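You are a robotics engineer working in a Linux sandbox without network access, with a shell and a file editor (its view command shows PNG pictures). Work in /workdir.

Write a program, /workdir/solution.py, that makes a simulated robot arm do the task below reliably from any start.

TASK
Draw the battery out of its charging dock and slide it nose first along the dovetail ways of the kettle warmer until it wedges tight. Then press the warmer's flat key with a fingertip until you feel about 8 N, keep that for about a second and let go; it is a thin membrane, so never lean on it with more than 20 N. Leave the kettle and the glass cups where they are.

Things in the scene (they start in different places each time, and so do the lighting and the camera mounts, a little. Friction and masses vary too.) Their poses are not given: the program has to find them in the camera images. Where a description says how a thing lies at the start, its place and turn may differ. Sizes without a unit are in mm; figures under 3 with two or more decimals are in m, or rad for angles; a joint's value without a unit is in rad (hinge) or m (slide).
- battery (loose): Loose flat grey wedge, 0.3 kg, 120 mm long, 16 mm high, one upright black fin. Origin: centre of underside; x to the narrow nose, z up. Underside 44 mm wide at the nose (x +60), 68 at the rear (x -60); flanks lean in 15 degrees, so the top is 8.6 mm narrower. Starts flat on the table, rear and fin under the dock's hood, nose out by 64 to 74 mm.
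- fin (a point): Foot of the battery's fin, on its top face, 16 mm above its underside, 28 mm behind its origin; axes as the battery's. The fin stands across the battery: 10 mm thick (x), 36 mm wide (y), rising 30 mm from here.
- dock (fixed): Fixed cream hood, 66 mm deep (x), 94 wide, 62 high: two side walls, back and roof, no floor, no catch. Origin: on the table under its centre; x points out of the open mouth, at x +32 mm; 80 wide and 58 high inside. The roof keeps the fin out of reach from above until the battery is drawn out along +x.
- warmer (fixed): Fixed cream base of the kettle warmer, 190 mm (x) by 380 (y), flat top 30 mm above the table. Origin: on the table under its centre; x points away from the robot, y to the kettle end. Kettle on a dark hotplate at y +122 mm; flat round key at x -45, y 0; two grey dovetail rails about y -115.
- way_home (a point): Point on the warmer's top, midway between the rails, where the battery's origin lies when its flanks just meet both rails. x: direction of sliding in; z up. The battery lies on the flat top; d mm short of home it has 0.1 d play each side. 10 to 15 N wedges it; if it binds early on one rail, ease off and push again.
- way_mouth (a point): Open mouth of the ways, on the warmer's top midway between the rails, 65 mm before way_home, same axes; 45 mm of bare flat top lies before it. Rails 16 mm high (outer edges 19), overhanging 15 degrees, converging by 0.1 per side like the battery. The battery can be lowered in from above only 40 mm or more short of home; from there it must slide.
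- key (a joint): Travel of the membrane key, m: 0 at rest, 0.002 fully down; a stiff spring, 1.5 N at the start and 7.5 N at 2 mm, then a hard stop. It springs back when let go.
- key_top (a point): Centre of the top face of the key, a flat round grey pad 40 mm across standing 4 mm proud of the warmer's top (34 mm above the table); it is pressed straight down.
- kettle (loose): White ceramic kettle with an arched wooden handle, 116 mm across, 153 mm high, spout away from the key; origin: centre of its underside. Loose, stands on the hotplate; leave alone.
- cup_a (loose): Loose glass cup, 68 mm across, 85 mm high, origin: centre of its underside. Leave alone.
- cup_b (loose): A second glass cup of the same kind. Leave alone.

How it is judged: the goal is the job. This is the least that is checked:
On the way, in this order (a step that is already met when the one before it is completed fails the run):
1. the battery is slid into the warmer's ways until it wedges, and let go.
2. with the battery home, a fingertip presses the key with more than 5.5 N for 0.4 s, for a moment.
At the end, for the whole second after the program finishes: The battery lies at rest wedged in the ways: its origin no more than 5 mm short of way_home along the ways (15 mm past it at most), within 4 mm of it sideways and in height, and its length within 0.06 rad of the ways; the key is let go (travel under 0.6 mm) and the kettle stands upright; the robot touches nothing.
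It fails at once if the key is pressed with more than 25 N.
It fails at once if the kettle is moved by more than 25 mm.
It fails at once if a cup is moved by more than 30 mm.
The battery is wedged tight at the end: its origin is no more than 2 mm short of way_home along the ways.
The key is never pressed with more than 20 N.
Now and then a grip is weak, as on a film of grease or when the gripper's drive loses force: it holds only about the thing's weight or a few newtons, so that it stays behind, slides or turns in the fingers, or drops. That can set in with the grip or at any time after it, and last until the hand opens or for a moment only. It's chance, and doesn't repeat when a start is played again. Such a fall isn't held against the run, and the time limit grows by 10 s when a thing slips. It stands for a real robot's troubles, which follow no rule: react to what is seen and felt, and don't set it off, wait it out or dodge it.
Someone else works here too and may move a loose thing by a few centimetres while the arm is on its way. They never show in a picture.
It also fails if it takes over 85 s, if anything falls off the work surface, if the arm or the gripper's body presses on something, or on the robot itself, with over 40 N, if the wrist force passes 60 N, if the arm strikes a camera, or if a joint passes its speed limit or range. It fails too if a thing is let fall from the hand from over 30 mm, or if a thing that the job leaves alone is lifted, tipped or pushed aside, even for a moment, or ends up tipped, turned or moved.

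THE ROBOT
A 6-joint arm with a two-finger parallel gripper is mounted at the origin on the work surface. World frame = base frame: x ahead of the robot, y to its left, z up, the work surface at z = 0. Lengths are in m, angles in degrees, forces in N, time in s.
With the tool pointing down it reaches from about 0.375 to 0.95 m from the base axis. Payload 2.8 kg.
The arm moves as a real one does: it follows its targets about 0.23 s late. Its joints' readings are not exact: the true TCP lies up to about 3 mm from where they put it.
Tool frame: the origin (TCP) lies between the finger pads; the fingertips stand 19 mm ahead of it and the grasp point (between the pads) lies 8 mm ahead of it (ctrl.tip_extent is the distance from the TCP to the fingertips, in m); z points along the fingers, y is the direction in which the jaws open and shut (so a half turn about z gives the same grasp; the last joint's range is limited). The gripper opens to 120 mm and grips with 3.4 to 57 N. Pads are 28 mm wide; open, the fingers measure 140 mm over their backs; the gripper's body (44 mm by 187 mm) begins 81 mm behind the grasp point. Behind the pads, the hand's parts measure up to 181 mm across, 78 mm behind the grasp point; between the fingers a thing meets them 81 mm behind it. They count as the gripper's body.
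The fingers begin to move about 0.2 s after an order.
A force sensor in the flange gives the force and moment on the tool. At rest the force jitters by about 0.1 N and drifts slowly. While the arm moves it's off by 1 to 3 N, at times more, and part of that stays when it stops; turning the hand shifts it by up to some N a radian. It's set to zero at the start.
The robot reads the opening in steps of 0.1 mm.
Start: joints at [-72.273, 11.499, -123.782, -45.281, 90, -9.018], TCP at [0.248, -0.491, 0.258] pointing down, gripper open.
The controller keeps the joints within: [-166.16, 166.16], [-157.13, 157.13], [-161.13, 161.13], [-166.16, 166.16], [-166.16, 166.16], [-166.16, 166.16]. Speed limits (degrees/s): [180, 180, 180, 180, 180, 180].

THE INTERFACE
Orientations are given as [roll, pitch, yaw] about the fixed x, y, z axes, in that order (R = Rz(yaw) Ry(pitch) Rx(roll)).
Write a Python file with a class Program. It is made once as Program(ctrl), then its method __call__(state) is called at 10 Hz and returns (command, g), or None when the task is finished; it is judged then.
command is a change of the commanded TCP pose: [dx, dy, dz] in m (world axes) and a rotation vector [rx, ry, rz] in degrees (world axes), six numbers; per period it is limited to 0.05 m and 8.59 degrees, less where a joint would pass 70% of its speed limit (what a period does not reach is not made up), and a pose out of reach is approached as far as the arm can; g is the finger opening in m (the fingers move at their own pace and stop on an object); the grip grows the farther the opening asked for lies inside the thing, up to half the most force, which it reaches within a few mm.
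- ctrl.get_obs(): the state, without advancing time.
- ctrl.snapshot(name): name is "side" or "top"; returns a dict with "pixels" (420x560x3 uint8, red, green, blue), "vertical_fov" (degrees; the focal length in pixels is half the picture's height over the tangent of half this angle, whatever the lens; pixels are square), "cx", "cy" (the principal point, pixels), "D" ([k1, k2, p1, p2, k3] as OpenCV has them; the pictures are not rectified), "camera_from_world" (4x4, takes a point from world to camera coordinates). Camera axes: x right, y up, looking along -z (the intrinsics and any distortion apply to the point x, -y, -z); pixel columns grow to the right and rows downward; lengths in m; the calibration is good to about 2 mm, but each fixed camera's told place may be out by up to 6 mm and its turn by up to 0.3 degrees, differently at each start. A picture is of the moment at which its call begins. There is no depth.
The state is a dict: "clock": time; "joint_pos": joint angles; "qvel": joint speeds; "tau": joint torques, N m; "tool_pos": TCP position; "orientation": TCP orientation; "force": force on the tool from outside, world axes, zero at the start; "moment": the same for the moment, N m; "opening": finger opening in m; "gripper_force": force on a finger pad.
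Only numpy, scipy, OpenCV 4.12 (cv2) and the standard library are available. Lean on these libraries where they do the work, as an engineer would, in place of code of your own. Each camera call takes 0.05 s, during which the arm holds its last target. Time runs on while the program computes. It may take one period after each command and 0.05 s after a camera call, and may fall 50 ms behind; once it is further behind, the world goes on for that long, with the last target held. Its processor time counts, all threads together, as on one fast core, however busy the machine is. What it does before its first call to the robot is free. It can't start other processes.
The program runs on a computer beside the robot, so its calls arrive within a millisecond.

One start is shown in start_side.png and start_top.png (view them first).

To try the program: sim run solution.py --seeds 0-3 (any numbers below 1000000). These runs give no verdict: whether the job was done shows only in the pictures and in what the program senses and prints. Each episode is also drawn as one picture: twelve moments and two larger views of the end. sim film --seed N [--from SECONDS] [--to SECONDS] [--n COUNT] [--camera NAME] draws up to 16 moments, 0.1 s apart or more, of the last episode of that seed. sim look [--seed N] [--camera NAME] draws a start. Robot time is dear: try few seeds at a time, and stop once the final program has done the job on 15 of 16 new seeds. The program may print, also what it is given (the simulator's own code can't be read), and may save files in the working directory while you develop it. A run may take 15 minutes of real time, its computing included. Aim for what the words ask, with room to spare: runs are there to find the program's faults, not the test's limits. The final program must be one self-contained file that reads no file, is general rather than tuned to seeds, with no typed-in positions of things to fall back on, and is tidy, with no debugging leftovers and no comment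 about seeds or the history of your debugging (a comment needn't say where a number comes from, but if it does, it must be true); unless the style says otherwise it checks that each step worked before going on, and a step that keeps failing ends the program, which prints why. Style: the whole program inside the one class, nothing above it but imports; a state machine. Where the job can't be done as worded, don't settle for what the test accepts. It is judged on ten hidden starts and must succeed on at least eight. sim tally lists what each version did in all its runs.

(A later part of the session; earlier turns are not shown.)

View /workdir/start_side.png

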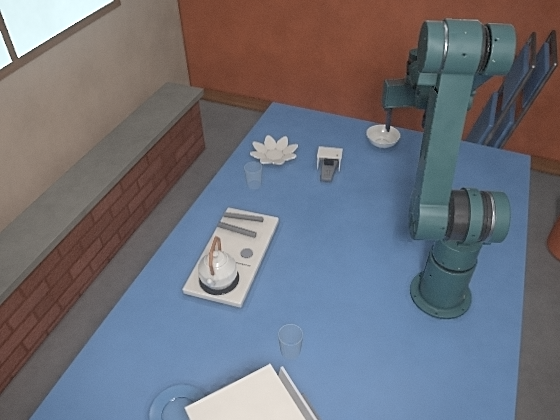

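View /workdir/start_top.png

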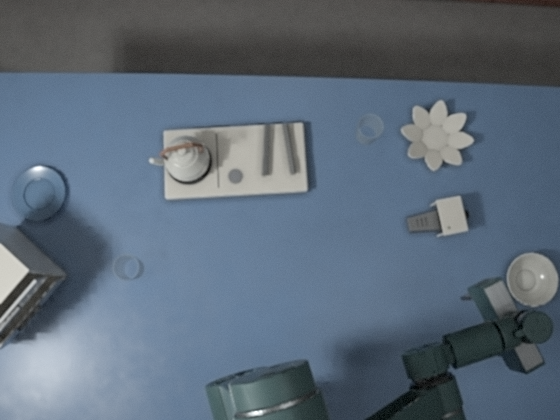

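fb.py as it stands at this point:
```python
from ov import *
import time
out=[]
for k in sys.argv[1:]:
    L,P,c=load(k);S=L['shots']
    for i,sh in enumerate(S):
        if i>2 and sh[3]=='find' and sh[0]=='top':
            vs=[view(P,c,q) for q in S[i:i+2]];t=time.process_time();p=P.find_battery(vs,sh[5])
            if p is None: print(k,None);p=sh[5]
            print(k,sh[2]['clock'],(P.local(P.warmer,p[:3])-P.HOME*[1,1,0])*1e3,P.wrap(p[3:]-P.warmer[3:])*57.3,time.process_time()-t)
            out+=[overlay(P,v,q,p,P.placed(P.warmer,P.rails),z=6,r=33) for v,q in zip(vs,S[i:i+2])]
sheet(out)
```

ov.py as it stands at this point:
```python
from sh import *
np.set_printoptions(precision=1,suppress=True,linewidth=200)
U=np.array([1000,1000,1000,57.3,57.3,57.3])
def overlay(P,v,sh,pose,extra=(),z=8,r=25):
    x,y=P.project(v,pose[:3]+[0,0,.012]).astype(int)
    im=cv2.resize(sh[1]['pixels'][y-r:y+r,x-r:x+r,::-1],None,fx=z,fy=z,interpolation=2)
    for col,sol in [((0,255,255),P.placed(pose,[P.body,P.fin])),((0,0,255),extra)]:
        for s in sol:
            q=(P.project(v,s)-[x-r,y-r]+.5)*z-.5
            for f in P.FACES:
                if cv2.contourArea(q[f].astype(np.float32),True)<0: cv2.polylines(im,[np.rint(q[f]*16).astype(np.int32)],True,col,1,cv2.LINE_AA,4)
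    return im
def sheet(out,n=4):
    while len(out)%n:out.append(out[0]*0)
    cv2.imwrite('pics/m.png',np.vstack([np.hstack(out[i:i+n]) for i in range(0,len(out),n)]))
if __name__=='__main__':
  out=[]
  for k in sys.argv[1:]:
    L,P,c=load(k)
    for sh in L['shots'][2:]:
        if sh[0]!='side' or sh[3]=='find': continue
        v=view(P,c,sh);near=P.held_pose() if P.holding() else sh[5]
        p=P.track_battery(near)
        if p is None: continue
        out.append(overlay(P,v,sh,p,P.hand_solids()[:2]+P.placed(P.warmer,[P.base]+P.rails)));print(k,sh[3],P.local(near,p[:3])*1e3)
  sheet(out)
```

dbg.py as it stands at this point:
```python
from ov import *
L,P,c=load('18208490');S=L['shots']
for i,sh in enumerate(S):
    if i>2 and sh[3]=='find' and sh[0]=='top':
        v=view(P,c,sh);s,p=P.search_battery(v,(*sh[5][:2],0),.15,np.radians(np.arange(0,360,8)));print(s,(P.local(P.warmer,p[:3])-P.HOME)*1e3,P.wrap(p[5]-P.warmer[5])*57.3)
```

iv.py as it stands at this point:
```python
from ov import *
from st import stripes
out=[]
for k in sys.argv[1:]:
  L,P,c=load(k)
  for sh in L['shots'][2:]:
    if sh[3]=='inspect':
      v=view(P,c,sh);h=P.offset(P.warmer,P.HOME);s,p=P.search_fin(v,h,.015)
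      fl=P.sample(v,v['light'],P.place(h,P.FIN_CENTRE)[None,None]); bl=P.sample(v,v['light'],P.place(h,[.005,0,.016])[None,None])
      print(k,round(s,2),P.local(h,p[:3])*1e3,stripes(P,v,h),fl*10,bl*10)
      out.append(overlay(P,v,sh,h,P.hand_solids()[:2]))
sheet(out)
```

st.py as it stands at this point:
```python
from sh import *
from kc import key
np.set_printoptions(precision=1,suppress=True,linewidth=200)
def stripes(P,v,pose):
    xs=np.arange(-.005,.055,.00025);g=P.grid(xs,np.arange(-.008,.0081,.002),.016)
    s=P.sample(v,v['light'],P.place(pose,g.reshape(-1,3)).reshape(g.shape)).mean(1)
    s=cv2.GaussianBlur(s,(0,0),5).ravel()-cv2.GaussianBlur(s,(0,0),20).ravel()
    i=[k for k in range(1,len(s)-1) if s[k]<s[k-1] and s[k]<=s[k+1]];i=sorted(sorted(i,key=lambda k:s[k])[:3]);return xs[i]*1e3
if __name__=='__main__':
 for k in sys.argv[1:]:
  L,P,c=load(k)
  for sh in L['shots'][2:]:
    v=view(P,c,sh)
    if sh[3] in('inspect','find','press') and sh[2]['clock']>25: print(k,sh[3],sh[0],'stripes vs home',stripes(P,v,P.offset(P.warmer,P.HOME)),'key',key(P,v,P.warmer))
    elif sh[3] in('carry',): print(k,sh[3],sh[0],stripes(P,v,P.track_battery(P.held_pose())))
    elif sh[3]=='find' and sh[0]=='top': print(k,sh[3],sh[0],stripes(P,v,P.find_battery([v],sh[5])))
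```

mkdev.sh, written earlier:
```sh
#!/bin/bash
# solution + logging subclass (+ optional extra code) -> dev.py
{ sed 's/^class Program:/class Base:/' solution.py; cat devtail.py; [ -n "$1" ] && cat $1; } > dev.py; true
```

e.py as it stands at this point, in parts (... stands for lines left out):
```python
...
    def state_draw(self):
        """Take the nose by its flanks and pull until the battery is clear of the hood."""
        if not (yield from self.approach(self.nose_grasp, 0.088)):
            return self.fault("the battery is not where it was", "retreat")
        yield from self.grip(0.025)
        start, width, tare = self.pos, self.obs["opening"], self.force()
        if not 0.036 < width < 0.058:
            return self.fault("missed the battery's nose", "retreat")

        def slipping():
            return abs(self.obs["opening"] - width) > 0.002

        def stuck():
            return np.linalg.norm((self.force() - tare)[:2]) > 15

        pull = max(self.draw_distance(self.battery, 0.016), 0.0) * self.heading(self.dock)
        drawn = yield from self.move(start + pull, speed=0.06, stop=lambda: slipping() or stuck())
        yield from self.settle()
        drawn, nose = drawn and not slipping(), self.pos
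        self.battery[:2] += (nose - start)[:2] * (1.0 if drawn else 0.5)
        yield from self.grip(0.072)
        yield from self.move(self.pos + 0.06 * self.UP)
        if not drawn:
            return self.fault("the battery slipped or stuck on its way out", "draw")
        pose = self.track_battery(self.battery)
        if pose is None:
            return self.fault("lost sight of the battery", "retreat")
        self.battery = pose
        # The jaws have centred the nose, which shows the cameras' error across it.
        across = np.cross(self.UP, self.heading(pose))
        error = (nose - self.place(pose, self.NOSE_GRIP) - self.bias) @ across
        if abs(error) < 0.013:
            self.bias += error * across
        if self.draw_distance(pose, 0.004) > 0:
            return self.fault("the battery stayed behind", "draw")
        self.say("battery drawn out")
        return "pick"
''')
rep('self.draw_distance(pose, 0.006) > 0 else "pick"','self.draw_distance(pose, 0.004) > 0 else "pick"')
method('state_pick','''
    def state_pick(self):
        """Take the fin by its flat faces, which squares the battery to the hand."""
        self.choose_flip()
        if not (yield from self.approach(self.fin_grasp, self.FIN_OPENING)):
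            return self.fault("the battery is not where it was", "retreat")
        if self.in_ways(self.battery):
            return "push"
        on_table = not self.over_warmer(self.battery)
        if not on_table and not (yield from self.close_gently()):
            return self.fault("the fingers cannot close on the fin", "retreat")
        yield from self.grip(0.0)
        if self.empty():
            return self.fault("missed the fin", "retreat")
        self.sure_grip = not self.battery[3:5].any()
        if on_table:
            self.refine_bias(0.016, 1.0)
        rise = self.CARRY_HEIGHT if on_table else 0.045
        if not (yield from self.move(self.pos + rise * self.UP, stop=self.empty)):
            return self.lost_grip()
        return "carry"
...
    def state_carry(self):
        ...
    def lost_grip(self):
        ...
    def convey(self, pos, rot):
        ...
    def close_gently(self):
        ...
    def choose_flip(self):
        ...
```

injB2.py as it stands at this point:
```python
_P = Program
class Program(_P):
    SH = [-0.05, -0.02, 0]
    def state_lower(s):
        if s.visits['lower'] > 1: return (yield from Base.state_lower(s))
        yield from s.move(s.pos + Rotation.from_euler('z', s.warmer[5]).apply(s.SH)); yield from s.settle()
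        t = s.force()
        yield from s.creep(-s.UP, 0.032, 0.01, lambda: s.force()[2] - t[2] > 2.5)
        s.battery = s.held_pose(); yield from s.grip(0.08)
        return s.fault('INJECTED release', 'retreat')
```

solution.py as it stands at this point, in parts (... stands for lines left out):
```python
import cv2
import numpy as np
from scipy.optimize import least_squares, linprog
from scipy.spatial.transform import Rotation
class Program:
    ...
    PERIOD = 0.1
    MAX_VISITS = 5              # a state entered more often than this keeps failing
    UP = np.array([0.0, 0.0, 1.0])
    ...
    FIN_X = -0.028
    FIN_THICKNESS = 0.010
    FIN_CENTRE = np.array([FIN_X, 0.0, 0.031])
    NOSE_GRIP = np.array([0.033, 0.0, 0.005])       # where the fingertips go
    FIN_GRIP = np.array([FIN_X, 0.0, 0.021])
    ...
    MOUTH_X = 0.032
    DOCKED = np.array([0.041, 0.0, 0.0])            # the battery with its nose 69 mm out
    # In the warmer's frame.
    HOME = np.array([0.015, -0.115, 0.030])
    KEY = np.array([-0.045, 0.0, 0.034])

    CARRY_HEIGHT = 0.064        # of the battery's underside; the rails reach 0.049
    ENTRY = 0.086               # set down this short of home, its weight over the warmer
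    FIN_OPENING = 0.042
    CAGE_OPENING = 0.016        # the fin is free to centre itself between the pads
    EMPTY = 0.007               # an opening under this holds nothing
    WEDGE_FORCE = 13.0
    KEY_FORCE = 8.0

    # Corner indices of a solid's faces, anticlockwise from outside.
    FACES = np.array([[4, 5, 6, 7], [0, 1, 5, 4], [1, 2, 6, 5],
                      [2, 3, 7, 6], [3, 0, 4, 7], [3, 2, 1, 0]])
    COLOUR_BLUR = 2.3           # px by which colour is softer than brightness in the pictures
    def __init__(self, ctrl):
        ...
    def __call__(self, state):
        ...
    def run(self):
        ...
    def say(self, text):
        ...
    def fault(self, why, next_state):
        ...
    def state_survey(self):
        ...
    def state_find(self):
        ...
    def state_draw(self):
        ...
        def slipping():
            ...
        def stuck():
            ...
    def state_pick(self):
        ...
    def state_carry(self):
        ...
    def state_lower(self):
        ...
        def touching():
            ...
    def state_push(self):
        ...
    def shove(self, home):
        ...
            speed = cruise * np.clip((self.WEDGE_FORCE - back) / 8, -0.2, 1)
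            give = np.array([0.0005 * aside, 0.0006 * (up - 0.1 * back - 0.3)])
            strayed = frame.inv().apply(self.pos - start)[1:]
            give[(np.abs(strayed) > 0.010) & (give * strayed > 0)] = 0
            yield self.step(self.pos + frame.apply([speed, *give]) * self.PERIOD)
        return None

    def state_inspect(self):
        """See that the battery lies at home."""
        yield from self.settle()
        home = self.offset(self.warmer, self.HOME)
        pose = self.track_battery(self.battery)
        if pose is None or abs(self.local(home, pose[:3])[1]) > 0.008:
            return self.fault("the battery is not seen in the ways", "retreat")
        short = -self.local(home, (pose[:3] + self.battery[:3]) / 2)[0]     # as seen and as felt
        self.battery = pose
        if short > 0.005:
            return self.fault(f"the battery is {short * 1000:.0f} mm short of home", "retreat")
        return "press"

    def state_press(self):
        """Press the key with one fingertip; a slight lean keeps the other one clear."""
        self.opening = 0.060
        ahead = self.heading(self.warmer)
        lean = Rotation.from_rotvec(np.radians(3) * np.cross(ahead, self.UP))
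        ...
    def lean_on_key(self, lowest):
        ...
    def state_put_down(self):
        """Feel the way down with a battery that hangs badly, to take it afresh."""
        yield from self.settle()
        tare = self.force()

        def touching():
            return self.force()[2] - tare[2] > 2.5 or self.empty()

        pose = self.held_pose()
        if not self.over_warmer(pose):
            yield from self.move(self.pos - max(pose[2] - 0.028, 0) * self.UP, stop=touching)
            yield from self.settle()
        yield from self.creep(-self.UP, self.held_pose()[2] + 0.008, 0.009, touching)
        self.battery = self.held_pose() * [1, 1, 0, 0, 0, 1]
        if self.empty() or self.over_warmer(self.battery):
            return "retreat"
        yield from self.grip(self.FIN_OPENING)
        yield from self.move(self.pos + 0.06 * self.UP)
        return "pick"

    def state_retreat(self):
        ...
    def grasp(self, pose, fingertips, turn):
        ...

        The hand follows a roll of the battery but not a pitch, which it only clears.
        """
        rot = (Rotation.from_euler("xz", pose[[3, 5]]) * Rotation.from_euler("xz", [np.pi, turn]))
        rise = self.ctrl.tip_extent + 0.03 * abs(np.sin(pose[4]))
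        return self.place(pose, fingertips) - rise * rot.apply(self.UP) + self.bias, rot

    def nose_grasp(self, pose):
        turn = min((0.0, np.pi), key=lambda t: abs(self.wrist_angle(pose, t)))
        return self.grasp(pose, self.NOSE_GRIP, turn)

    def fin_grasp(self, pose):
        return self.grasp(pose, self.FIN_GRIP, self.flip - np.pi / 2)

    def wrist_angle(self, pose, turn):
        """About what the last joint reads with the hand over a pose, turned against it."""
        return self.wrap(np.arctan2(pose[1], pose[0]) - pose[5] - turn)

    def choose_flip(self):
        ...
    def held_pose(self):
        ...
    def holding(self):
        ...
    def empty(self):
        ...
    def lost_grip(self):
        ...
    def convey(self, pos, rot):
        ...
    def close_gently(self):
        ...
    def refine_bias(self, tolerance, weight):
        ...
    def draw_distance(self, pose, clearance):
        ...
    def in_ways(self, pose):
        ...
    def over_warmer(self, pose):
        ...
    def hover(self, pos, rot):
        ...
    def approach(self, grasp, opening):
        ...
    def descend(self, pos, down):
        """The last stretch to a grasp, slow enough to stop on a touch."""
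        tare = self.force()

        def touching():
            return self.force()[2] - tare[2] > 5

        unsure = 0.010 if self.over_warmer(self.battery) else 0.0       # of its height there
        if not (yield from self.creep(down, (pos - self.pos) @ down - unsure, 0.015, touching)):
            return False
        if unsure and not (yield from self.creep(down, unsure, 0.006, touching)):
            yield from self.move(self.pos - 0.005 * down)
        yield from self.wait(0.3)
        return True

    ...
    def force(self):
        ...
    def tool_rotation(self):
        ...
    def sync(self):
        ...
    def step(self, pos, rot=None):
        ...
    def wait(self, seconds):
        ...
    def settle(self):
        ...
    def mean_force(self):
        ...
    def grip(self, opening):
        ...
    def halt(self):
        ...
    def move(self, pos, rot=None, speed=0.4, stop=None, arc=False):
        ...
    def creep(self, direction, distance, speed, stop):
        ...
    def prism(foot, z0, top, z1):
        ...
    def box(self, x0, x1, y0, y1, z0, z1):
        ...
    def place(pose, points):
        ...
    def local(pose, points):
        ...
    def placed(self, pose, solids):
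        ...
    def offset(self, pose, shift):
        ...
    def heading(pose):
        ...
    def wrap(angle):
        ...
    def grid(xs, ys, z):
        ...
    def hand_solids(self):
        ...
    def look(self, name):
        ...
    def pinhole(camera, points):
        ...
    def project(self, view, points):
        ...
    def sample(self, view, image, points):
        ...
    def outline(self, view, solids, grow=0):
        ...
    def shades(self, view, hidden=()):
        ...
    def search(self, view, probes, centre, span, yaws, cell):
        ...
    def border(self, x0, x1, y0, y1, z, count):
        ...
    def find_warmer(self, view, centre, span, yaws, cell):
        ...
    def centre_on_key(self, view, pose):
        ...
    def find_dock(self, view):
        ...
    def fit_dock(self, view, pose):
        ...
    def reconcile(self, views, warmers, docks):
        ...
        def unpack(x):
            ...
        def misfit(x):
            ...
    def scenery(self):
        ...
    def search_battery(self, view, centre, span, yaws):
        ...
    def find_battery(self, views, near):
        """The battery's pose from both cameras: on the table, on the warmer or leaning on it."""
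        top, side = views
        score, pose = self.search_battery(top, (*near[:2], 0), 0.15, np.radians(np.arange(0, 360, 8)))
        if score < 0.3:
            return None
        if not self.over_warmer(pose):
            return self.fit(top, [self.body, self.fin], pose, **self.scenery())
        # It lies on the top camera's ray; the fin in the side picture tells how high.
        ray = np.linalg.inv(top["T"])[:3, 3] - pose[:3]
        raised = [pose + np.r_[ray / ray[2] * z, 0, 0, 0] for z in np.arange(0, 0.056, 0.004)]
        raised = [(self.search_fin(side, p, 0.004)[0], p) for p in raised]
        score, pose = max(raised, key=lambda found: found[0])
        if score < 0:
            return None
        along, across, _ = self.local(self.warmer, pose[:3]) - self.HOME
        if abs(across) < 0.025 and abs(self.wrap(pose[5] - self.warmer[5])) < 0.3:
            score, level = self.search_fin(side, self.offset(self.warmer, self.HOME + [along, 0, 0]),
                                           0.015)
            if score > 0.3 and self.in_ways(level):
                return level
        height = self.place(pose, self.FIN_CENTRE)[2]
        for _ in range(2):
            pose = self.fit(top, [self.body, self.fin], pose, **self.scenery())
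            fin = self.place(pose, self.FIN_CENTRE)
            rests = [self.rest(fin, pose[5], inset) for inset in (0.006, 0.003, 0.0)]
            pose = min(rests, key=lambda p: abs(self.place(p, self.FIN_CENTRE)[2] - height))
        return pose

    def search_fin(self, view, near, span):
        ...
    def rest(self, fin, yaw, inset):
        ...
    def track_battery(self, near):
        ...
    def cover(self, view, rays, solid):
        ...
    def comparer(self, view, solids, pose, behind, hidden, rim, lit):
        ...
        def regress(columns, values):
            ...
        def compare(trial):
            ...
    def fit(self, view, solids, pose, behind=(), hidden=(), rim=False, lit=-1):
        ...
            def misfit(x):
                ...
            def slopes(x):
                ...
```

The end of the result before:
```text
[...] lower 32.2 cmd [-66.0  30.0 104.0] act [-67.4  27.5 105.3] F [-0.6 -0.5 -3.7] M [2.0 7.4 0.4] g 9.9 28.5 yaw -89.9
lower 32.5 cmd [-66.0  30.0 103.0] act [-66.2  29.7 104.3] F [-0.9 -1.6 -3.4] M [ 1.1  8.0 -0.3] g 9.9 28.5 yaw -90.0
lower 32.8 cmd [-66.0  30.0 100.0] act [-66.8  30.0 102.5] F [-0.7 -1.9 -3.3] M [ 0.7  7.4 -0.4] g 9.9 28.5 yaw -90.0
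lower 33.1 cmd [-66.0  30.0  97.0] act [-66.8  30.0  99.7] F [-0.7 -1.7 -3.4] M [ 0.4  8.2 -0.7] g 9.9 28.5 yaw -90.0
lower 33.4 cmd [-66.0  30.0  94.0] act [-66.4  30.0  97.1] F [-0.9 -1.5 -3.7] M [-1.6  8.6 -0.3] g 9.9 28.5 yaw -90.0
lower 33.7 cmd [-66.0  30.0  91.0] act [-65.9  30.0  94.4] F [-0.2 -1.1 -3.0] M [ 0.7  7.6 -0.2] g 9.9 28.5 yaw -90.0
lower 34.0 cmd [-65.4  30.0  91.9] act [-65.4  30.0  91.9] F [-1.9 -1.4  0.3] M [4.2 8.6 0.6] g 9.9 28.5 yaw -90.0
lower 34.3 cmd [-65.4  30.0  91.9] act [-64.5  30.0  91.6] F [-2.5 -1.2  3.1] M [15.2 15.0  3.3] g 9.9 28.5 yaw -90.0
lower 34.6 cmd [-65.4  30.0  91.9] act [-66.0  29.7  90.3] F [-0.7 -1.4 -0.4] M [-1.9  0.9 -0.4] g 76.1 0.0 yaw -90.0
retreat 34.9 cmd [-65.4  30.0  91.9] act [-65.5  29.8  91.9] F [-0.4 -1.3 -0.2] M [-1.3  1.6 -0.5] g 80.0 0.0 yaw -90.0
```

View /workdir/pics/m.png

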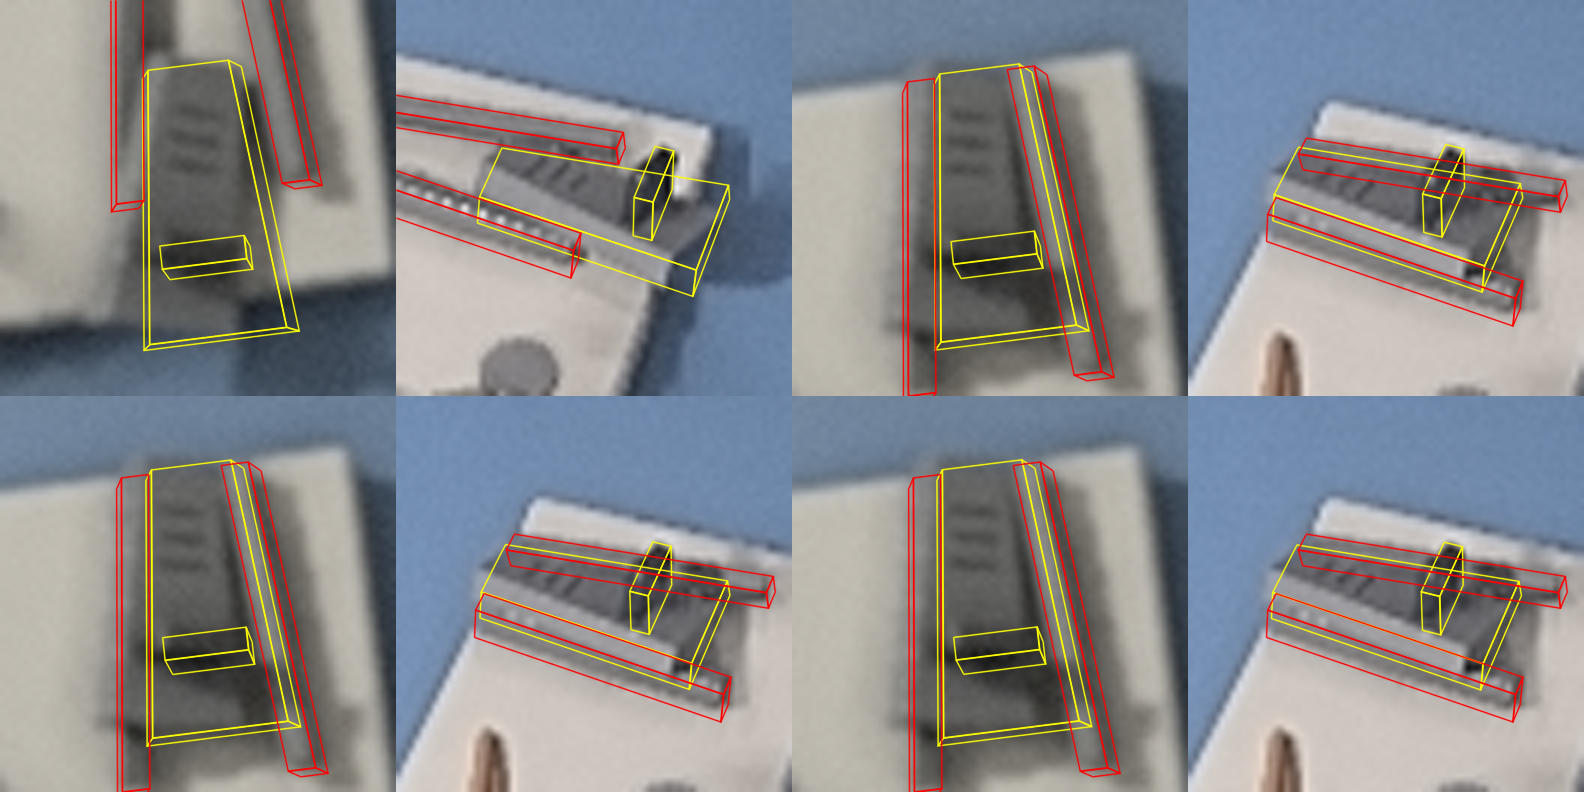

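```bash
cd /workdir; cat > e.py <<'E'
exec(open('ed1.py').read())
rep('''            yield from self.move(self.pos - 0.005 * down)
''','''            self.battery[2] += 0.008        # it lies higher than it looked, so on something
            self.sure_grip = False
            yield from self.move(self.pos - 0.004 * down)
''')
rep("unsure = 0.010 if","unsure = 0.013 if")
rep('''        self.choose_flip()
''','''        self.choose_flip()
        self.sure_grip = not self.battery[3:5].any()
''')
rep('''        self.sure_grip = not self.battery[3:5].any()
        if on_table:
            self.refine_bias(0.016, 1.0)
        rise = self.CARRY_HEIGHT if on_table else 0.045
''','''        tare = self.force()
        if on_table:
            self.refine_bias(0.02, 1.0)
        elif not (yield from self.creep(self.UP, 0.012, 0.008,
                                        lambda: tare[2] - self.force()[2] > 15)):
            yield from self.grip(self.CAGE_OPENING)
            return self.fault("the battery is under the rails already", "push")
        rise = self.CARRY_HEIGHT if on_table else 0.03
''')
rep("FIN_OPENING = 0.042","FIN_OPENING = 0.050")
rep("self.draw_distance(self.battery, 0.016)","self.draw_distance(self.battery, 0.021)")
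rep('self.draw_distance(pose, 0.004) > 0 else "pick"','self.draw_distance(pose, 0.008) > 0 else "pick"')
rep('if self.draw_distance(pose, 0.004) > 0:','if self.draw_distance(pose, 0.008) > 0:')
method('nose_grasp','''
    def nose_grasp(self, pose):
        """Of the two grasps across the nose, the one that turns the last joint less."""
        now = np.radians(np.clip(self.obs["joint_pos"][5], -50, 50))
        turn = min((0.0, np.pi), key=lambda t: abs(self.wrist_angle(pose, t) - now))
        return self.grasp(pose, self.NOSE_GRIP, turn)
''')
rep('''        return self.wrap(np.arctan2(pose[1], pose[0]) - pose[5] - turn)''','''        first_joint = np.arctan2(pose[1], pose[0]) - 0.17       # the wrist is offset sideways
        return self.wrap(first_joint - pose[5] - turn)''')
save()
E
python3 e.py; cat > injG.py <<'E'
_P = Program
class Program(_P):
    def state_lower(s):
        if s.visits['lower'] > 1: return (yield from Base.state_lower(s))
        yield from s.move(s.pos + Rotation.from_euler('z', s.warmer[5]).apply([0.02,-0.025,0])); yield from s.settle()
        t = s.force()
        yield from s.creep(-s.UP, 0.032, 0.01, lambda: s.force()[2] - t[2] > 2.5)
        s.battery = s.held_pose(); yield from s.grip(0.08)
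        return s.fault('INJECTED release', 'retreat')
E
for n in G B3; do ./mkdev.sh inj$n.py; mv dev.py dev$n.py; done
sim run devG.py --seeds 10 > oB 2>&1 & sleep 1; sim run devB3.py --seeds 9 > oB2 2>&1 ; wait; cat oB oB2
```

```text
seed 10: ran (32.07 s, 0.23 s of it while the program computed)
  peaks (forces smoothed over 0.04 s; joint_speed as a share of its limit): {'wrist_N': 6.53, 'joint_speed': 0.57}
  printed:
    /workdir/logs/19853435.pk
    [  0.5 s]   find [ 431.8 -402.9    0.     0.     0.    57.8] sc 0.56 W [585.3  57.1  -8.3] D [ 408.6 -440.2   56.5]
    [  2.6 s]   draw track [-1.  -2.1  0.   0.   0.   2.9] sc 0.46 bias [0. 0. 0.]
    [  4.4 s]   draw track [-1.6 -1.   0.   0.   0.   1.5] sc 0.40 bias [0. 0. 0.]
    [ 11.1 s]   draw track [-2.2 -0.9  0.   0.   0.   1.4] sc 0.60 bias [0. 0. 0.]
    [ 11.1 s] battery drawn out
    [ 14.1 s]   pick track [-0.2  1.   0.   0.   0.  -2. ] sc 0.81 bias [-0.  0.  0.]
    [ 15.0 s]   pick track [ 0.  1.  0.  0.  0. -2.] sc 0.79 bias [-0.  0.  0.]
    [ 18.2 s]   pick track [ 3.3  1.9 -0.   0.1  0.1 -0.2] sc 0.64 bias [-0.  0.  0.]
    [ 20.9 s]   carry track [ 0.4 -1.9  0.  -0.   0.   1.2] sc 0.65 bias [-0.1 -3.8  0. ]
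    [ 26.1 s] INJECTED release -> retreat
    [ 30.1 s]   find None sc -0.93 W [585.3  57.1  -8.3] D [ 408.6 -440.2   56.5]
    [ 30.1 s] no upright battery in sight -> find
    [ 30.3 s]   find None sc -0.92 W [585.3  57.1  -8.3] D [ 408.6 -440.2   56.5]
    [ 30.3 s] no upright battery in sight -> find
    [ 30.5 s]   find None sc -0.93 W [585.3  57.1  -8.3] D [ 408.6 -440.2   56.5]
    [ 30.5 s] no upright battery in sight -> find
    [ 30.7 s]   find None sc -0.91 W [585.3  57.1  -8.3] D [ 408.6 -440.2   56.5]
    [ 30.7 s] no upright battery in sight -> find
    [ 30.7 s] giving up: 'find' keeps failing; last trouble: no upright battery in sight
seed 10 drawn, picture: /workdir/pics/film_29_10.png
1 run
seed 9: stopped at 85.00 s: out of time (85.0 s, 0.2 s of it while the program computed)
  peaks (forces smoothed over 0.04 s; joint_speed as a share of its limit): {'wrist_N': 19.07, 'joint_speed': 0.57}
  printed:
    /workdir/logs/19854352.pk
    [  0.5 s]   find [ 542.2 -427.6    0.     0.     0.    51.3] sc 0.50 W [555.1 205.8   5.9] D [ 519.8 -459.    51.4]
    [  2.8 s]   draw track [ 0.8 -2.8  0.   0.   0.   4.6] sc 0.44 bias [0. 0. 0.]
    [  4.3 s]   draw track [-0.9 -2.1  0.   0.   0.   4.4] sc 0.34 bias [0. 0. 0.]
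    [ 11.2 s]   draw track [ 0.3 -3.3  0.   0.   0.   0.9] sc 0.67 bias [0. 0. 0.]
    [ 11.2 s] battery drawn out
    [ 14.2 s]   pick track [-0.4  1.   0.   0.   0.  -0.9] sc 0.81 bias [-2.2  1.7  0. ]
    [ 15.2 s]   pick track [-0.6  0.4  0.   0.   0.  -0.5] sc 0.83 bias [-2.2  1.7  0. ]
    [ 18.4 s]   pick track [ 9.   2.8 -0.   0.   0.1  1.2] sc 0.65 bias [-2.2  1.7  0. ]
    [ 21.6 s]   carry track [-1.  -2.2  0.   0.   0.1  1. ] sc 0.67 bias [-5.5 -7.1  0. ]
    [ 26.9 s] INJECTED release -> retreat
    [ 31.4 s]   find [513.7  91.5  30.    0.    0.    5.9] sc 0.60 W [555.1 205.8   5.9] D [ 519.8 -459.    51.4]
    [ 34.6 s]   pick track [0. 0. 0. 0. 0. 0.] sc 0.61 bias [-4.9 -5.5  0. ]
    [ 35.6 s]   pick track [0. 0. 0. 0. 0. 0.] sc 0.59 bias [-4.9 -5.5  0. ]
    [ 47.0 s] the battery may hang askew -> put_down
    [ 53.0 s]   pick track [-3.  11.7  0.   0.   0.  -0.7] sc 0.83 bias [-4.9 -5.5  0. ]
    [ 53.0 s] the battery has moved; following it
    [ 54.0 s]   pick track [ 0.2 -0.   0.   0.   0.   0.1] sc 0.83 bias [-4.9 -5.5  0. ]
    [ 55.0 s]   pick track [ 0.3 -1.1  0.   0.   0.   1.5] sc 0.82 bias [-4.9 -5.5  0. ]
    [ 58.2 s]   pick track [-0.  -0.1  0.   0.   0.1  3.7] sc 0.70 bias [-4.9 -5.5  0. ]
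    [ 60.0 s]   carry track [-0.7  1.   0.  -0.   0.   1.1] sc 0.74 bias [-4.9 -5.5  0. ]
    [ 65.0 s] battery set down in the ways
    [ 75.3 s] DBG load 13.687221960333401 short -2.10 off [ 2.1 -2.2 -1.1]
    [ 80.3 s] DBG load 13.150246992595234 short -2.10 off [ 2.1 -2.3 -3. ]
    [ 81.5 s] battery wedged with 13.2 N
    [ 82.2 s]   inspect track [-4.9  1.5  0.   0.   0.   0. ] sc 0.60 bias [-4.3 -6.1  0. ]
seed 9 drawn, picture: /workdir/pics/film_30_9.png
1 run
```

```bash
cd /workdir; python3 fb.py 19853435; cat > dbg.py <<'E'
from ov import *
L,P,c=load('19853435');S=L['shots']
for i,sh in enumerate(S):
    if i>2 and sh[3]=='find' and sh[0]=='top':
        v=view(P,c,sh);s,p=P.search_battery(v,(*sh[5][:2],0),.15,np.radians(np.arange(0,360,8)));print(s,(P.local(P.warmer,p[:3])-P.HOME)*1e3,P.wrap(p[5]-P.warmer[5])*57.3)
        sv=view(P,c,S[i+1]);ray = np.linalg.inv(v["T"])[:3, 3] - p[:3]
        print([round(P.search_fin(sv,p+ np.r_[ray / ray[2] * z, 0, 0, 0],.004)[0],2) for z in np.arange(0,.056,.004)]);break
E
python3 dbg.py; python3 iv.py 19854352 19593086 19595176 >/dev/null; python3 st.py 19854352 19593086 19595176 | grep inspect; python3 fb.py 19853435 >/dev/null
```

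View /workdir/pics/m.png

```text
19853435 None
19853435 30.075 [-64.5 -25.4  48.5] [-0.1 -0.2  0. ] 0.2358612710000001
19853435 None
19853435 30.275 [-64.5 -25.4  48.5] [-0.1 -0.2  0. ] 0.23134114399999994
19853435 None
19853435 30.475 [-64.5 -25.4  48.5] [-0.1 -0.2  0. ] 0.15740876900000034
19853435 None
19853435 30.675 [-64.5 -25.4  48.5] [-0.1 -0.2  0. ] 0.15613199200000016
0.43809664249420166 [-87.3 -56.  -30. ] 96.347119285451
[-0.41, -0.42, -0.39, -0.38, -0.37, -0.43, -0.44, -0.53, -0.65, -0.75, -0.84, -0.89, -0.92, -0.93]
Traceback (most recent call last):
  File "/workdir/st.py", line 16, in <module>
    elif sh[3]=='find' and sh[0]=='top': print(k,sh[3],sh[0],stripes(P,v,P.find_battery([v],sh[5])))
                                                                         ~~~~~~~~~~~~~~^^^^^^^^^^^
  File "/workdir/solution.py", line 798, in find_battery
    top, side = views
    ^^^^^^^^^
ValueError: not enough values to unpack (expected 2, got 1)
```

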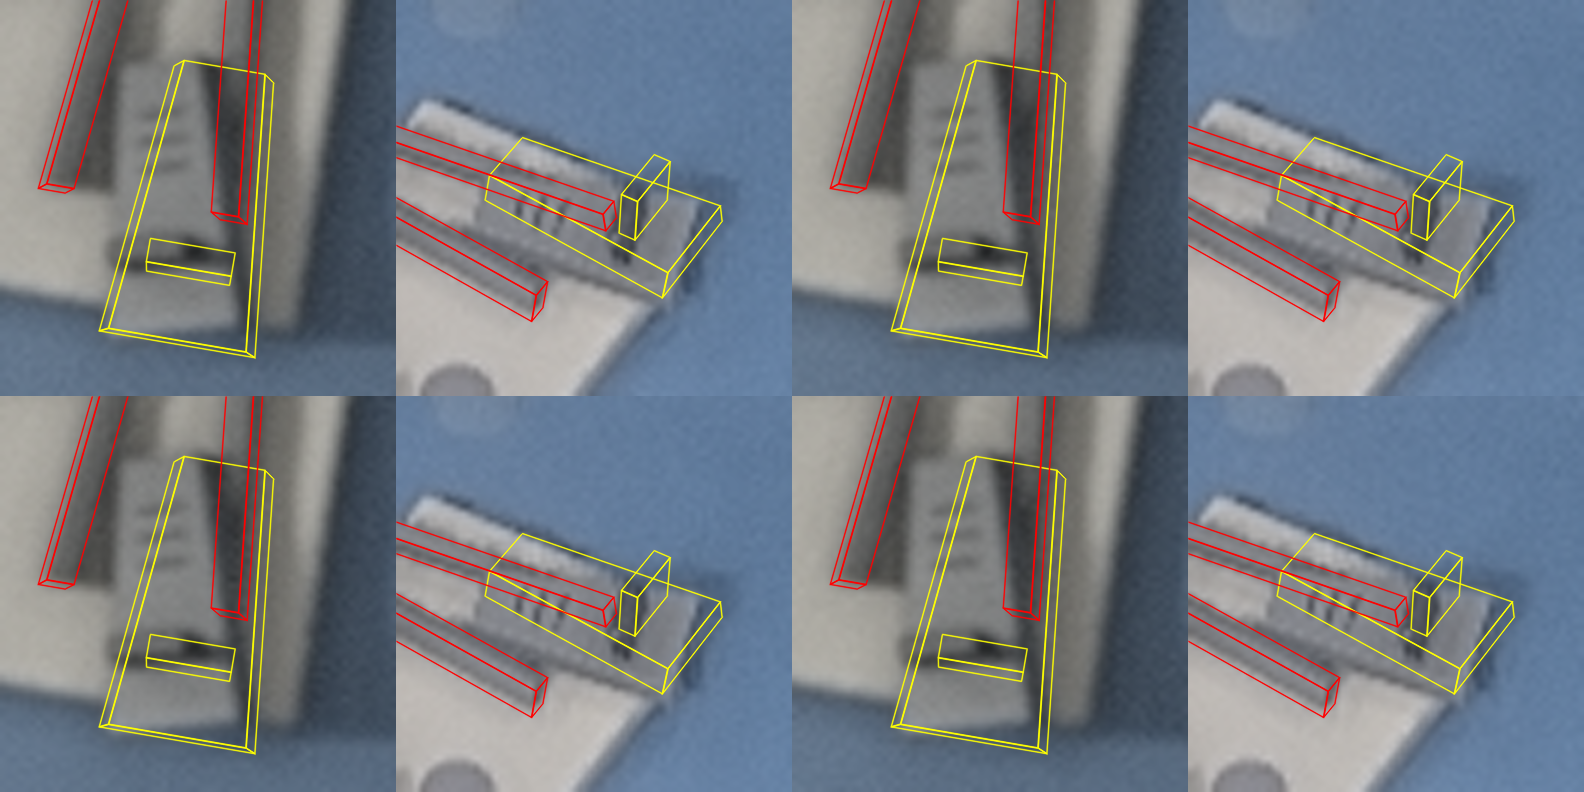

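```bash
cd /workdir; cat > e.py <<'E'
exec(open('ed1.py').read())
s=re.sub(r'.*DBG.*\n','',s)
rep('''        score, pose = self.search_battery(top, (*near[:2], 0), 0.15, np.radians(np.arange(0, 360, 8)))
        if score < 0.3:
            return None
''','''        for turn in (40, 180):          # a fall seldom turns it far
            yaws = near[5] + np.radians(np.arange(-turn, turn + 1, 5))
            score, pose = self.search_battery(top, (*near[:2], 0), 0.15, yaws)
            if score > (0.3 if turn == 180 or self.over_warmer(pose) else 0.4):
                break
        else:
            return None
''')
rep('''        score, pose = max(raised, key=lambda found: found[0])
        if score < 0:
            return None
''','''        pose = max(raised, key=lambda found: found[0])[1]
''')
method('state_inspect','''
    def state_inspect(self):
        """Check the wedged place against home, as felt and, if the fin shows, as seen."""
        yield from self.settle()
        home = self.offset(self.warmer, self.HOME)
        seen = self.track_battery(self.battery)
        if seen is not None:
            self.battery = (self.battery + seen) / 2
        short = -self.local(home, self.battery[:3])[0]
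        if short > 0.005:
            return self.fault(f"the battery is {short * 1000:.0f} mm short of home", "retreat")
        return "press"
''')
save()
E
python3 e.py; python3 fb.py 19853435 19164148 19164967 18208490 19595176; sed -i 's/^    elif.*//' st.py; python3 st.py 19854352 19593086 19595176 | grep inspect; sed -n 1,480p solution.py
```

```text
19853435 30.075 [-65.  -5.  30.] [ 0.   0.  12.3] 0.7544422960000001
19853435 30.275 [-65.1  -5.   30. ] [ 0.   0.  12.3] 0.8617575799999999
19853435 30.475 [-65.   -5.1  30. ] [ 0.   0.  12.3] 0.8396346810000006
19853435 30.675 [-65.1  -5.   30. ] [ 0.   0.  12.3] 0.8909997560000003
19164148 34.5417 [-84.9 -36.9  39. ] [  0.  -21.3  -1.7] 0.7234188709999998
19164967 33.1667 [-135.4  -20.7   19.5] [  0.  -21.2  -1.8] 0.6312806049999988
18208490 42.175 [-0.1  0.8 30. ] [0. 0. 0.] 0.20814989500000003
18208490 51.7333 [ 0.   0.2 30. ] [0. 0. 0.] 0.21422734899999973
18208490 61.25 [-0.2  0.2 30. ] [0. 0. 0.] 0.20053144300000092
18208490 70.8167 [ 0.4  1.2 30. ] [0. 0. 0.] 0.2027588490000003
19595176 28.8083 [-88.9   0.2  30. ] [0. 0. 0.] 0.15323147199999987
19854352 inspect side stripes vs home [12.8 25.  37.5] key [-0.8 -1.3 20.4]
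19593086 inspect side stripes vs home [12.  24.3 36.8] key [ 0.1 -0.2 20.5]
19595176 inspect side stripes vs home [12.  24.3 36.5] key [-0.1 -0.2 20.3]
import cv2
import numpy as np
from scipy.optimize import least_squares, linprog
from scipy.spatial.transform import Rotation


class Program:
    """Moves the battery from its dock into the warmer's ways, then presses the key.

    A state machine: each state is a generator that yields one command per period
    and returns the name of the next state (None ends the program).

        survey -> find -> draw -> pick -> carry -> lower -> push -> inspect -> press
        on trouble: (put_down ->) retreat -> find

    A pose is [x, y, z, roll, pitch, yaw] in m and rad.
    """

    PERIOD = 0.1
    MAX_VISITS = 5              # a state entered more often than this keeps failing
    UP = np.array([0.0, 0.0, 1.0])

    # In the battery's frame.
    FIN_X = -0.028
    FIN_THICKNESS = 0.010
    FIN_CENTRE = np.array([FIN_X, 0.0, 0.031])
    NOSE_GRIP = np.array([0.033, 0.0, 0.005])       # where the fingertips go
    FIN_GRIP = np.array([FIN_X, 0.0, 0.021])
    # In the dock's frame.
    MOUTH_X = 0.032
    DOCKED = np.array([0.041, 0.0, 0.0])            # the battery with its nose 69 mm out
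    # In the warmer's frame.
    HOME = np.array([0.015, -0.115, 0.030])
    KEY = np.array([-0.045, 0.0, 0.034])

    CARRY_HEIGHT = 0.064        # of the battery's underside; the rails reach 0.049
    ENTRY = 0.086               # set down this short of home, its weight over the warmer
    FIN_OPENING = 0.050
    CAGE_OPENING = 0.016        # the fin is free to centre itself between the pads
    EMPTY = 0.007               # an opening under this holds nothing
    WEDGE_FORCE = 13.0
    KEY_FORCE = 8.0

    # Corner indices of a solid's faces, anticlockwise from outside.
    FACES = np.array([[4, 5, 6, 7], [0, 1, 5, 4], [1, 2, 6, 5],
                      [2, 3, 7, 6], [3, 0, 4, 7], [3, 2, 1, 0]])
    COLOUR_BLUR = 2.3           # px by which colour is softer than brightness in the pictures

    def __init__(self, ctrl):
        cv2.setNumThreads(1)
        self.ctrl = ctrl
        self.body = self.prism([(60, 22), (-60, 34), (-60, -34), (60, -22)], 0,
                               [(60, 17.7), (-60, 29.7), (-60, -29.7), (60, -17.7)], 16)
        self.fin = self.box(-33, -23, -18, 18, 16, 46)
        self.hood = self.box(-34, 32, -47, 47, 0, 62)
        self.base = self.box(-95, 95, -190, 190, 0, 30)
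        self.kettle = self.prism([(58, 190), (-58, 190), (-58, 62), (58, 62)], 30,
                                 [(15, 200), (-15, 200), (-15, 75), (15, 75)], 183)
        self.rails = []
        for side in (-1, 1):
            foot = [(x, -115 + side * y) for x, y in
                    [(-50, 34.5), (90, 20.5), (90, 32.5), (-50, 46.5)]][::side]
            self.rails.append(self.prism(foot, 30, [(x, y - side * 4.3) for x, y in foot], 47))

        self.mount = {"top": np.eye(4), "side": np.eye(4)}      # corrections to the cameras
        self.white = {}                 # tint of the warmer's top in each camera
        self.bias = np.zeros(3)         # where the arm finds a thing, less where it is seen
        self.warmer = self.dock = self.battery = None
        self.obs = self.pos = self.rot = self.opening = self.park = None
        self.flip = 0.0                 # half turn of the hand chosen for the fin
        self.sure_grip = False          # the fin was taken upright and at a known height
        self.visits = {}
        self.trouble = "none"
        self.machine = self.run()

    def __call__(self, state):
        self.obs = state
        command = next(self.machine, None)
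        return None if command is None else (command, self.opening)

    def run(self):
        self.sync()
        self.opening = self.obs["opening"]
        self.park = self.pos, self.rot
        state = "survey"
        while state:
            self.visits[state] = self.visits.get(state, 0) + 1
            if self.visits[state] > self.MAX_VISITS:
                self.say(f"giving up: '{state}' keeps failing; last trouble: {self.trouble}")
                return
            state = yield from getattr(self, "state_" + state)()

    def say(self, text):
        print(f"[{self.obs['clock']:5.1f} s] {text}")

    def fault(self, why, next_state):
        self.trouble = why
        self.say(f"{why} -> {next_state}")
        return next_state

    # ------------------------------------------------------------------ states

    def state_survey(self):
        """Find the warmer and the dock, and make the two cameras agree on them."""
        yield from self.wait(0.1)
        views = top, side = self.look("top"), self.look("side")
        warmer = self.find_warmer(top, (0.6, 0, 0), (0.25, 0.5), np.arange(-1, 1, 0.04), 0.005)
        if warmer is None:
            return self.fault("no warmer in sight", "survey")
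        warmer = self.fit(top, [self.base], warmer, rim=True,
                          hidden=self.placed(warmer, self.rails + [self.kettle]))
        aside = self.find_warmer(side, warmer[:3], (0.04, 0.04), [warmer[5]], 0.002)
        warmers = [self.centre_on_key(view, pose) for view, pose in zip(views, (warmer, aside))]
        if any(pose is None for pose in warmers):
            return self.fault("the key is not seen on the warmer", "survey")
        for view, pose in zip(views, warmers):
            inside = self.outline(view, [self.place(pose, self.base)], -6)
            self.white[view["name"]] = np.percentile(view["tint"][inside], 70)
        dock = self.find_dock(top)
        if dock is None:
            return self.fault("no dock in sight", "survey")
        docks = [self.fit_dock(view, dock + pose - warmers[0]) for view, pose in zip(views, warmers)]
        self.reconcile(views, warmers, docks)
        self.battery = self.offset(self.dock, self.DOCKED)
        return "find"

    def state_find(self):
        """With the arm parked, find the battery and decide what it needs next."""
        yield from self.wait(0.1)
        pose = self.find_battery([self.look("top"), self.look("side")], self.battery)
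        if pose is None:
            return self.fault("no upright battery in sight", "find")
        self.battery = pose
        return "draw" if self.draw_distance(pose, 0.008) > 0 else "pick"

    def state_draw(self):
        """Take the nose by its flanks and pull until the battery is clear of the hood."""
        if not (yield from self.approach(self.nose_grasp, 0.088)):
            return self.fault("the battery is not where it was", "retreat")
        yield from self.grip(0.025)
        start, width, tare = self.pos, self.obs["opening"], self.force()
        if not 0.036 < width < 0.058:
            return self.fault("missed the battery's nose", "retreat")

        def slipping():
            return abs(self.obs["opening"] - width) > 0.002

        def stuck():
            return np.linalg.norm((self.force() - tare)[:2]) > 15

        pull = max(self.draw_distance(self.battery, 0.021), 0.0) * self.heading(self.dock)
        drawn = yield from self.move(start + pull, speed=0.06, stop=lambda: slipping() or stuck())
        yield from self.settle()
        drawn, nose = drawn and not slipping(), self.pos
        self.battery[:2] += (nose - start)[:2] * (1.0 if drawn else 0.5)
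        yield from self.grip(0.072)
        yield from self.move(self.pos + 0.06 * self.UP)
        if not drawn:
            return self.fault("the battery slipped or stuck on its way out", "draw")
        pose = self.track_battery(self.battery)
        if pose is None:
            return self.fault("lost sight of the battery", "retreat")
        self.battery = pose
        # The jaws have centred the nose, which shows the cameras' error across it.
        across = np.cross(self.UP, self.heading(pose))
        error = (nose - self.place(pose, self.NOSE_GRIP) - self.bias) @ across
        if abs(error) < 0.013:
            self.bias += error * across
        if self.draw_distance(pose, 0.008) > 0:
            return self.fault("the battery stayed behind", "draw")
        self.say("battery drawn out")
        return "pick"

    def state_pick(self):
        """Take the fin by its flat faces, which squares the battery to the hand."""
        self.choose_flip()
        self.sure_grip = not self.battery[3:5].any()
        if not (yield from self.approach(self.fin_grasp, self.FIN_OPENING)):
            return self.fault("the battery is not where it was", "retreat")
        if self.in_ways(self.battery):
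            return "push"
        on_table = not self.over_warmer(self.battery)
        if not on_table and not (yield from self.close_gently()):
            return self.fault("the fingers cannot close on the fin", "retreat")
        yield from self.grip(0.0)
        if self.empty():
            return self.fault("missed the fin", "retreat")
        tare = self.force()
        if on_table:
            self.refine_bias(0.02, 1.0)
        elif not (yield from self.creep(self.UP, 0.012, 0.008,
                                        lambda: tare[2] - self.force()[2] > 15)):
            yield from self.grip(self.CAGE_OPENING)
            return self.fault("the battery is under the rails already", "push")
        rise = self.CARRY_HEIGHT if on_table else 0.03
        if not (yield from self.move(self.pos + rise * self.UP, stop=self.empty)):
            return self.lost_grip()
        return "carry"

    def state_carry(self):
        """Stop beside the warmer to see how the battery hangs, then go over the ways."""
        entry = self.offset(self.warmer, self.HOME + [-self.ENTRY, 0, 0])
        entry[2] = self.CARRY_HEIGHT
        beside, rot = self.fin_grasp(self.offset(entry, [0, -0.135, 0]))
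        beside[2] = max(beside[2], self.pos[2])
        if not (yield from self.convey(beside, rot)):
            return self.lost_grip()
        if not self.sure_grip:
            return self.fault("the battery may hang askew", "put_down")
        if not self.refine_bias(0.006, 0.7):
            return self.fault("the battery has shifted in the fingers", "put_down")
        if not (yield from self.convey(*self.fin_grasp(entry))):
            return self.lost_grip()
        return "lower"

    def state_lower(self):
        """Set the battery down between the rails."""
        start, tare = self.pos, self.force()
        floor = self.pos[2] - (self.held_pose()[2] - self.HOME[2])

        def touching():
            return self.force()[2] - tare[2] > 3.0 or not self.holding()

        for height, speed in ((0.023, 0.05), (0.002, 0.014), (-0.005, 0.004)):
            if not (yield from self.creep(-self.UP, self.pos[2] - floor - height, speed, touching)):
                break
        if self.empty():
            return self.lost_grip()
        if self.obs["tool_pos"][2] - floor > 0.008:
            yield from self.move(start, speed=0.08)
            self.sure_grip = False
            return self.fault("the battery came down on a rail", "carry")
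        yield from self.grip(self.CAGE_OPENING)
        self.say("battery set down in the ways")
        return "push"

    def state_push(self):
        """Slide the battery home with the rear pad; push again until it gives no more."""
        ahead = self.heading(self.warmer)
        fin_home = self.fin_grasp(self.offset(self.warmer, self.HOME))[0]
        before = np.inf
        for _ in range(4):
            home = fin_home + ahead * (self.opening - self.FIN_THICKNESS) / 2
            load = yield from self.shove(home)
            short = (home - self.obs["tool_pos"]) @ ahead
            wedged = load is not None and before - short < 0.001 and short < 0.010
            before = short
            self.opening += 0.007       # eases off without turning the joints back
            yield from self.halt()
            yield from self.wait(0.5)
            if wedged or short < -0.015:
                break
        self.battery = self.offset(self.warmer, self.HOME - [short, 0, 0])
        yield from self.move(self.pos + 0.07 * self.UP)
        if not wedged:
            return self.fault("the battery does not wedge", "retreat")
        self.say(f"battery wedged with {load:.1f} N")
        return "inspect"

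    def shove(self, home):
        """Push along the ways until they bear the wedging force; that force, or None.

        The wrist gives downwards under load, and the pad's friction would then pin the
        battery to the top. So the hand yields upwards and sideways, and only a push that
        is nearly along the ways counts.
        """
        frame = Rotation.from_euler("z", self.warmer[5])
        start, steady = self.pos, 0
        tare = yield from self.mean_force()
        for tick in range(150):
            back, aside, up = frame.inv().apply(self.force() - tare) * [-1, 1, 1]
            short = frame.inv().apply(home - self.obs["tool_pos"])[0]
            firm = back > self.WEDGE_FORCE - 1.5 and np.hypot(aside, up) < 0.4 * back
            steady = steady + 1 if firm else 0
            if steady == 3:
                return back
            if short < -0.015 or back > 25:
                break
            cruise = np.clip(0.9 * (short - 0.004), 0.004, min(0.004 + 0.002 * tick, 0.025))
            speed = cruise * np.clip((self.WEDGE_FORCE - back) / 8, -0.2, 1)
            give = np.array([0.0005 * aside, 0.0006 * (up - 0.1 * back - 0.3)])
            strayed = frame.inv().apply(self.pos - start)[1:]
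            give[(np.abs(strayed) > 0.010) & (give * strayed > 0)] = 0
            yield self.step(self.pos + frame.apply([speed, *give]) * self.PERIOD)
        return None

    def state_inspect(self):
        """Check the wedged place against home, as felt and, if the fin shows, as seen."""
        yield from self.settle()
        home = self.offset(self.warmer, self.HOME)
        seen = self.track_battery(self.battery)
        if seen is not None:
            self.battery = (self.battery + seen) / 2
        short = -self.local(home, self.battery[:3])[0]
        if short > 0.005:
            return self.fault(f"the battery is {short * 1000:.0f} mm short of home", "retreat")
        return "press"

    def state_press(self):
        """Press the key with one fingertip; a slight lean keeps the other one clear."""
        self.opening = 0.060
        ahead = self.heading(self.warmer)
        lean = Rotation.from_rotvec(np.radians(3) * np.cross(ahead, self.UP))
        rot = lean * self.fin_grasp(self.warmer)[1]
        finger = lean.apply(-(self.opening / 2 + 0.004) * ahead - self.ctrl.tip_extent * self.UP)
        contact = self.place(self.warmer, self.KEY) + self.bias - finger
        yield from self.move(np.append(contact[:2], max(self.pos[2], contact[2] + 0.04)), rot)
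        yield from self.move(contact + 0.0055 * self.UP, speed=0.1)
        yield from self.settle()
        load = yield from self.lean_on_key(contact[2] - 0.008)
        yield from self.move(contact + 0.05 * self.UP, speed=0.1)
        yield from self.settle()
        if load is None:
            return self.fault("no steady press on the key", "press")
        self.say(f"key pressed with {load:.1f} N and let go; done")
        return None

    def lean_on_key(self, lowest):
        """Feel for the key and hold the force on it; the mean force, or None."""
        readings = [(yield from self.mean_force())[2]] * 8
        while self.force()[2] - np.median(readings[-8:]) < 1.2:     # the zero drifts on the way
            if self.pos[2] < lowest:
                return None
            readings.append(self.force()[2])
            yield self.step(self.pos - self.UP * 0.004 * self.PERIOD)
        tare, held = np.median(readings[-8:]), []
        for _ in range(50):
            load = self.force()[2] - tare
            held = held + [load] if -0.8 < load - self.KEY_FORCE < 2 else []
            if len(held) == 9:          # the arm's lag makes up the second
                return np.mean(held)
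            if load > 14 or self.pos[2] < lowest:
                break
            yield self.step(self.pos - self.UP * 3.5e-5 * (self.KEY_FORCE + 0.2 - load))
        return None

    def state_put_down(self):
        """Feel the way down with a battery that hangs badly, to take it afresh."""
        yield from self.settle()
        tare = self.force()

        def touching():
            return self.force()[2] - tare[2] > 2.5 or self.empty()

        pose = self.held_pose()
        if not self.over_warmer(pose):
            yield from self.move(self.pos - max(pose[2] - 0.028, 0) * self.UP, stop=touching)
            yield from self.settle()
        yield from self.creep(-self.UP, self.held_pose()[2] + 0.008, 0.009, touching)
        self.battery = self.held_pose() * [1, 1, 0, 0, 0, 1]
        if self.empty() or self.over_warmer(self.battery):
            return "retreat"
        yield from self.grip(self.FIN_OPENING)
        yield from self.move(self.pos + 0.06 * self.UP)
        return "pick"

    def state_retreat(self):
        """Let go and park the arm out of the cameras' way."""
        yield from self.grip(max(self.obs["opening"] + 0.012, 0.030))
        yield from self.move(np.append(self.pos[:2], max(self.pos[2], 0.14)))
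        yield from self.move(*self.park, arc=True)
        yield from self.settle()
        return "find"

    # ------------------------------------------------------- grasps and checks

    def grasp(self, pose, fingertips, turn):
        """TCP position and rotation that put the fingertips at a point of the battery.

        The hand follows a roll of the battery but not a pitch, which it only clears.
        """
        rot = (Rotation.from_euler("xz", pose[[3, 5]]) * Rotation.from_euler("xz", [np.pi, turn]))
        rise = self.ctrl.tip_extent + 0.03 * abs(np.sin(pose[4]))
        return self.place(pose, fingertips) - rise * rot.apply(self.UP) + self.bias, rot

    def nose_grasp(self, pose):
        """Of the two grasps across the nose, the one that turns the last joint less."""
        now = np.radians(np.clip(self.obs["joint_pos"][5], -50, 50))
        turn = min((0.0, np.pi), key=lambda t: abs(self.wrist_angle(pose, t) - now))
        return self.grasp(pose, self.NOSE_GRIP, turn)

    def fin_grasp(self, pose):
        return self.grasp(pose, self.FIN_GRIP, self.flip - np.pi / 2)

    def wrist_angle(self, pose, turn):
        """About what the last joint reads with the hand over a pose, turned against it."""
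        first_joint = np.arctan2(pose[1], pose[0]) - 0.17       # the wrist is offset sideways
        return self.wrap(first_joint - pose[5] - turn)

    def choose_flip(self):
        """Turn the hand half round on the fin only if the last joint's range calls for it."""
        strained = abs(self.wrist_angle(self.battery, -np.pi / 2)) > np.radians(145)
        self.flip = np.pi if strained else 0.0

    def held_pose(self):
        """Where the cameras should see a battery held squarely by its fin."""
        in_hand = Rotation.from_euler("xyz", [np.pi, 0, self.flip - np.pi / 2])
        rot = self.tool_rotation() * in_hand.inv()
        reach = rot.apply(self.FIN_GRIP + self.ctrl.tip_extent * self.UP)
        return np.r_[self.obs["tool_pos"] - reach - self.bias, rot.as_euler("xyz")]

    def holding(self):
        return abs(self.obs["opening"] - self.FIN_THICKNESS) < 0.002

    def empty(self):
        return self.obs["opening"] < self.EMPTY

    def lost_grip(self):
        self.battery, self.sure_grip = self.held_pose(), False
        if self.empty():
            return self.fault("the battery slipped out of the fingers", "retreat")
        return self.fault("the battery turned in the fingers",
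                          "carry" if self.holding() else "put_down")

    def convey(self, pos, rot):
        """Move with the battery in hand; False if it did not stay square in the fingers."""
        arrived = yield from self.move(pos, rot, 0.28, lambda: not self.holding())
        yield from self.settle()
        return arrived and self.holding()

    def close_gently(self):
        """Close on a fin that may not slide, the hand giving way to what it feels."""
        tare = yield from self.mean_force()
        for _ in range(80):
            load = self.force() - tare
            if np.linalg.norm(load) < 6:
                self.opening -= 0.0013
            if self.opening < 0.006:
                return True
            yield self.step(self.pos + 0.0006 * load * self.PERIOD)
        return False

    def refine_bias(self, tolerance, weight):
        """Compare the held battery with its picture; False if they differ too much."""
        expected = self.held_pose()
        seen = self.track_battery(expected)
        if seen is None or np.linalg.norm(seen[:2] - expected[:2]) > tolerance:
            return False
        self.bias[:2] += weight * (expected - seen)[:2]
        return abs(self.wrap(seen[5] - expected[5])) < 0.12

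    def draw_distance(self, pose, clearance):
        """How far the battery must go for its rear to clear the dock's mouth."""
        rear = self.local(self.dock, self.place(pose, self.body[1:3]))
        if abs(rear[:, 1].mean()) > 0.05 or rear[:, 0].max() < -0.04:
            return 0.0
        return self.MOUTH_X + clearance - rear[:, 0].min()

    def in_ways(self, pose):
        x, y, z = self.local(self.warmer, pose[:3]) - self.HOME
        square = np.abs(self.wrap(pose[3:] - self.warmer[3:])).max() < 0.15
        return square and -0.1 < x < 0.02 and abs(y) < 0.005 - 0.1 * min(x, 0) and abs(z) < 0.003

    def over_warmer(self, pose):
        x, y, _ = np.abs(self.local(self.warmer, self.place(pose, self.body[:4]))).T
        return np.any((x < 0.097) & (y < 0.192))

    def hover(self, pos, rot):
        """Go above a grasp, high over the dock and the cups if it is far away."""
        far = np.linalg.norm((pos - self.pos)[:2]) > 0.1
        height = max(0.13 if far else 0.10, pos[2] + 0.06)
        if self.pos[2] < height - 0.01:
            yield from self.move(np.append(self.pos[:2], height))
        yield from self.move(pos - rot.apply(self.UP) * (height - pos[2]), rot, arc=far)

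    def approach(self, grasp, opening):
        """Put the open fingers around a grasp, looking twice on the way for a moved battery."""
        self.opening = opening
        for _ in range(3):
            pos, rot = grasp(self.battery)
            down = rot.apply(self.UP)
            for leg in (self.hover(pos, rot), self.move(pos - 0.03 * down, rot, 0.15)):
                yield from leg
                yield from self.settle()
                seen = self.track_battery(self.battery)
                if seen is None:
                    return False
                if (np.linalg.norm(seen[:2] - self.battery[:2]) > 0.009
                        or abs(self.wrap(seen[5] - self.battery[5])) > 0.14):
                    self.say("the battery has moved; following it")
```

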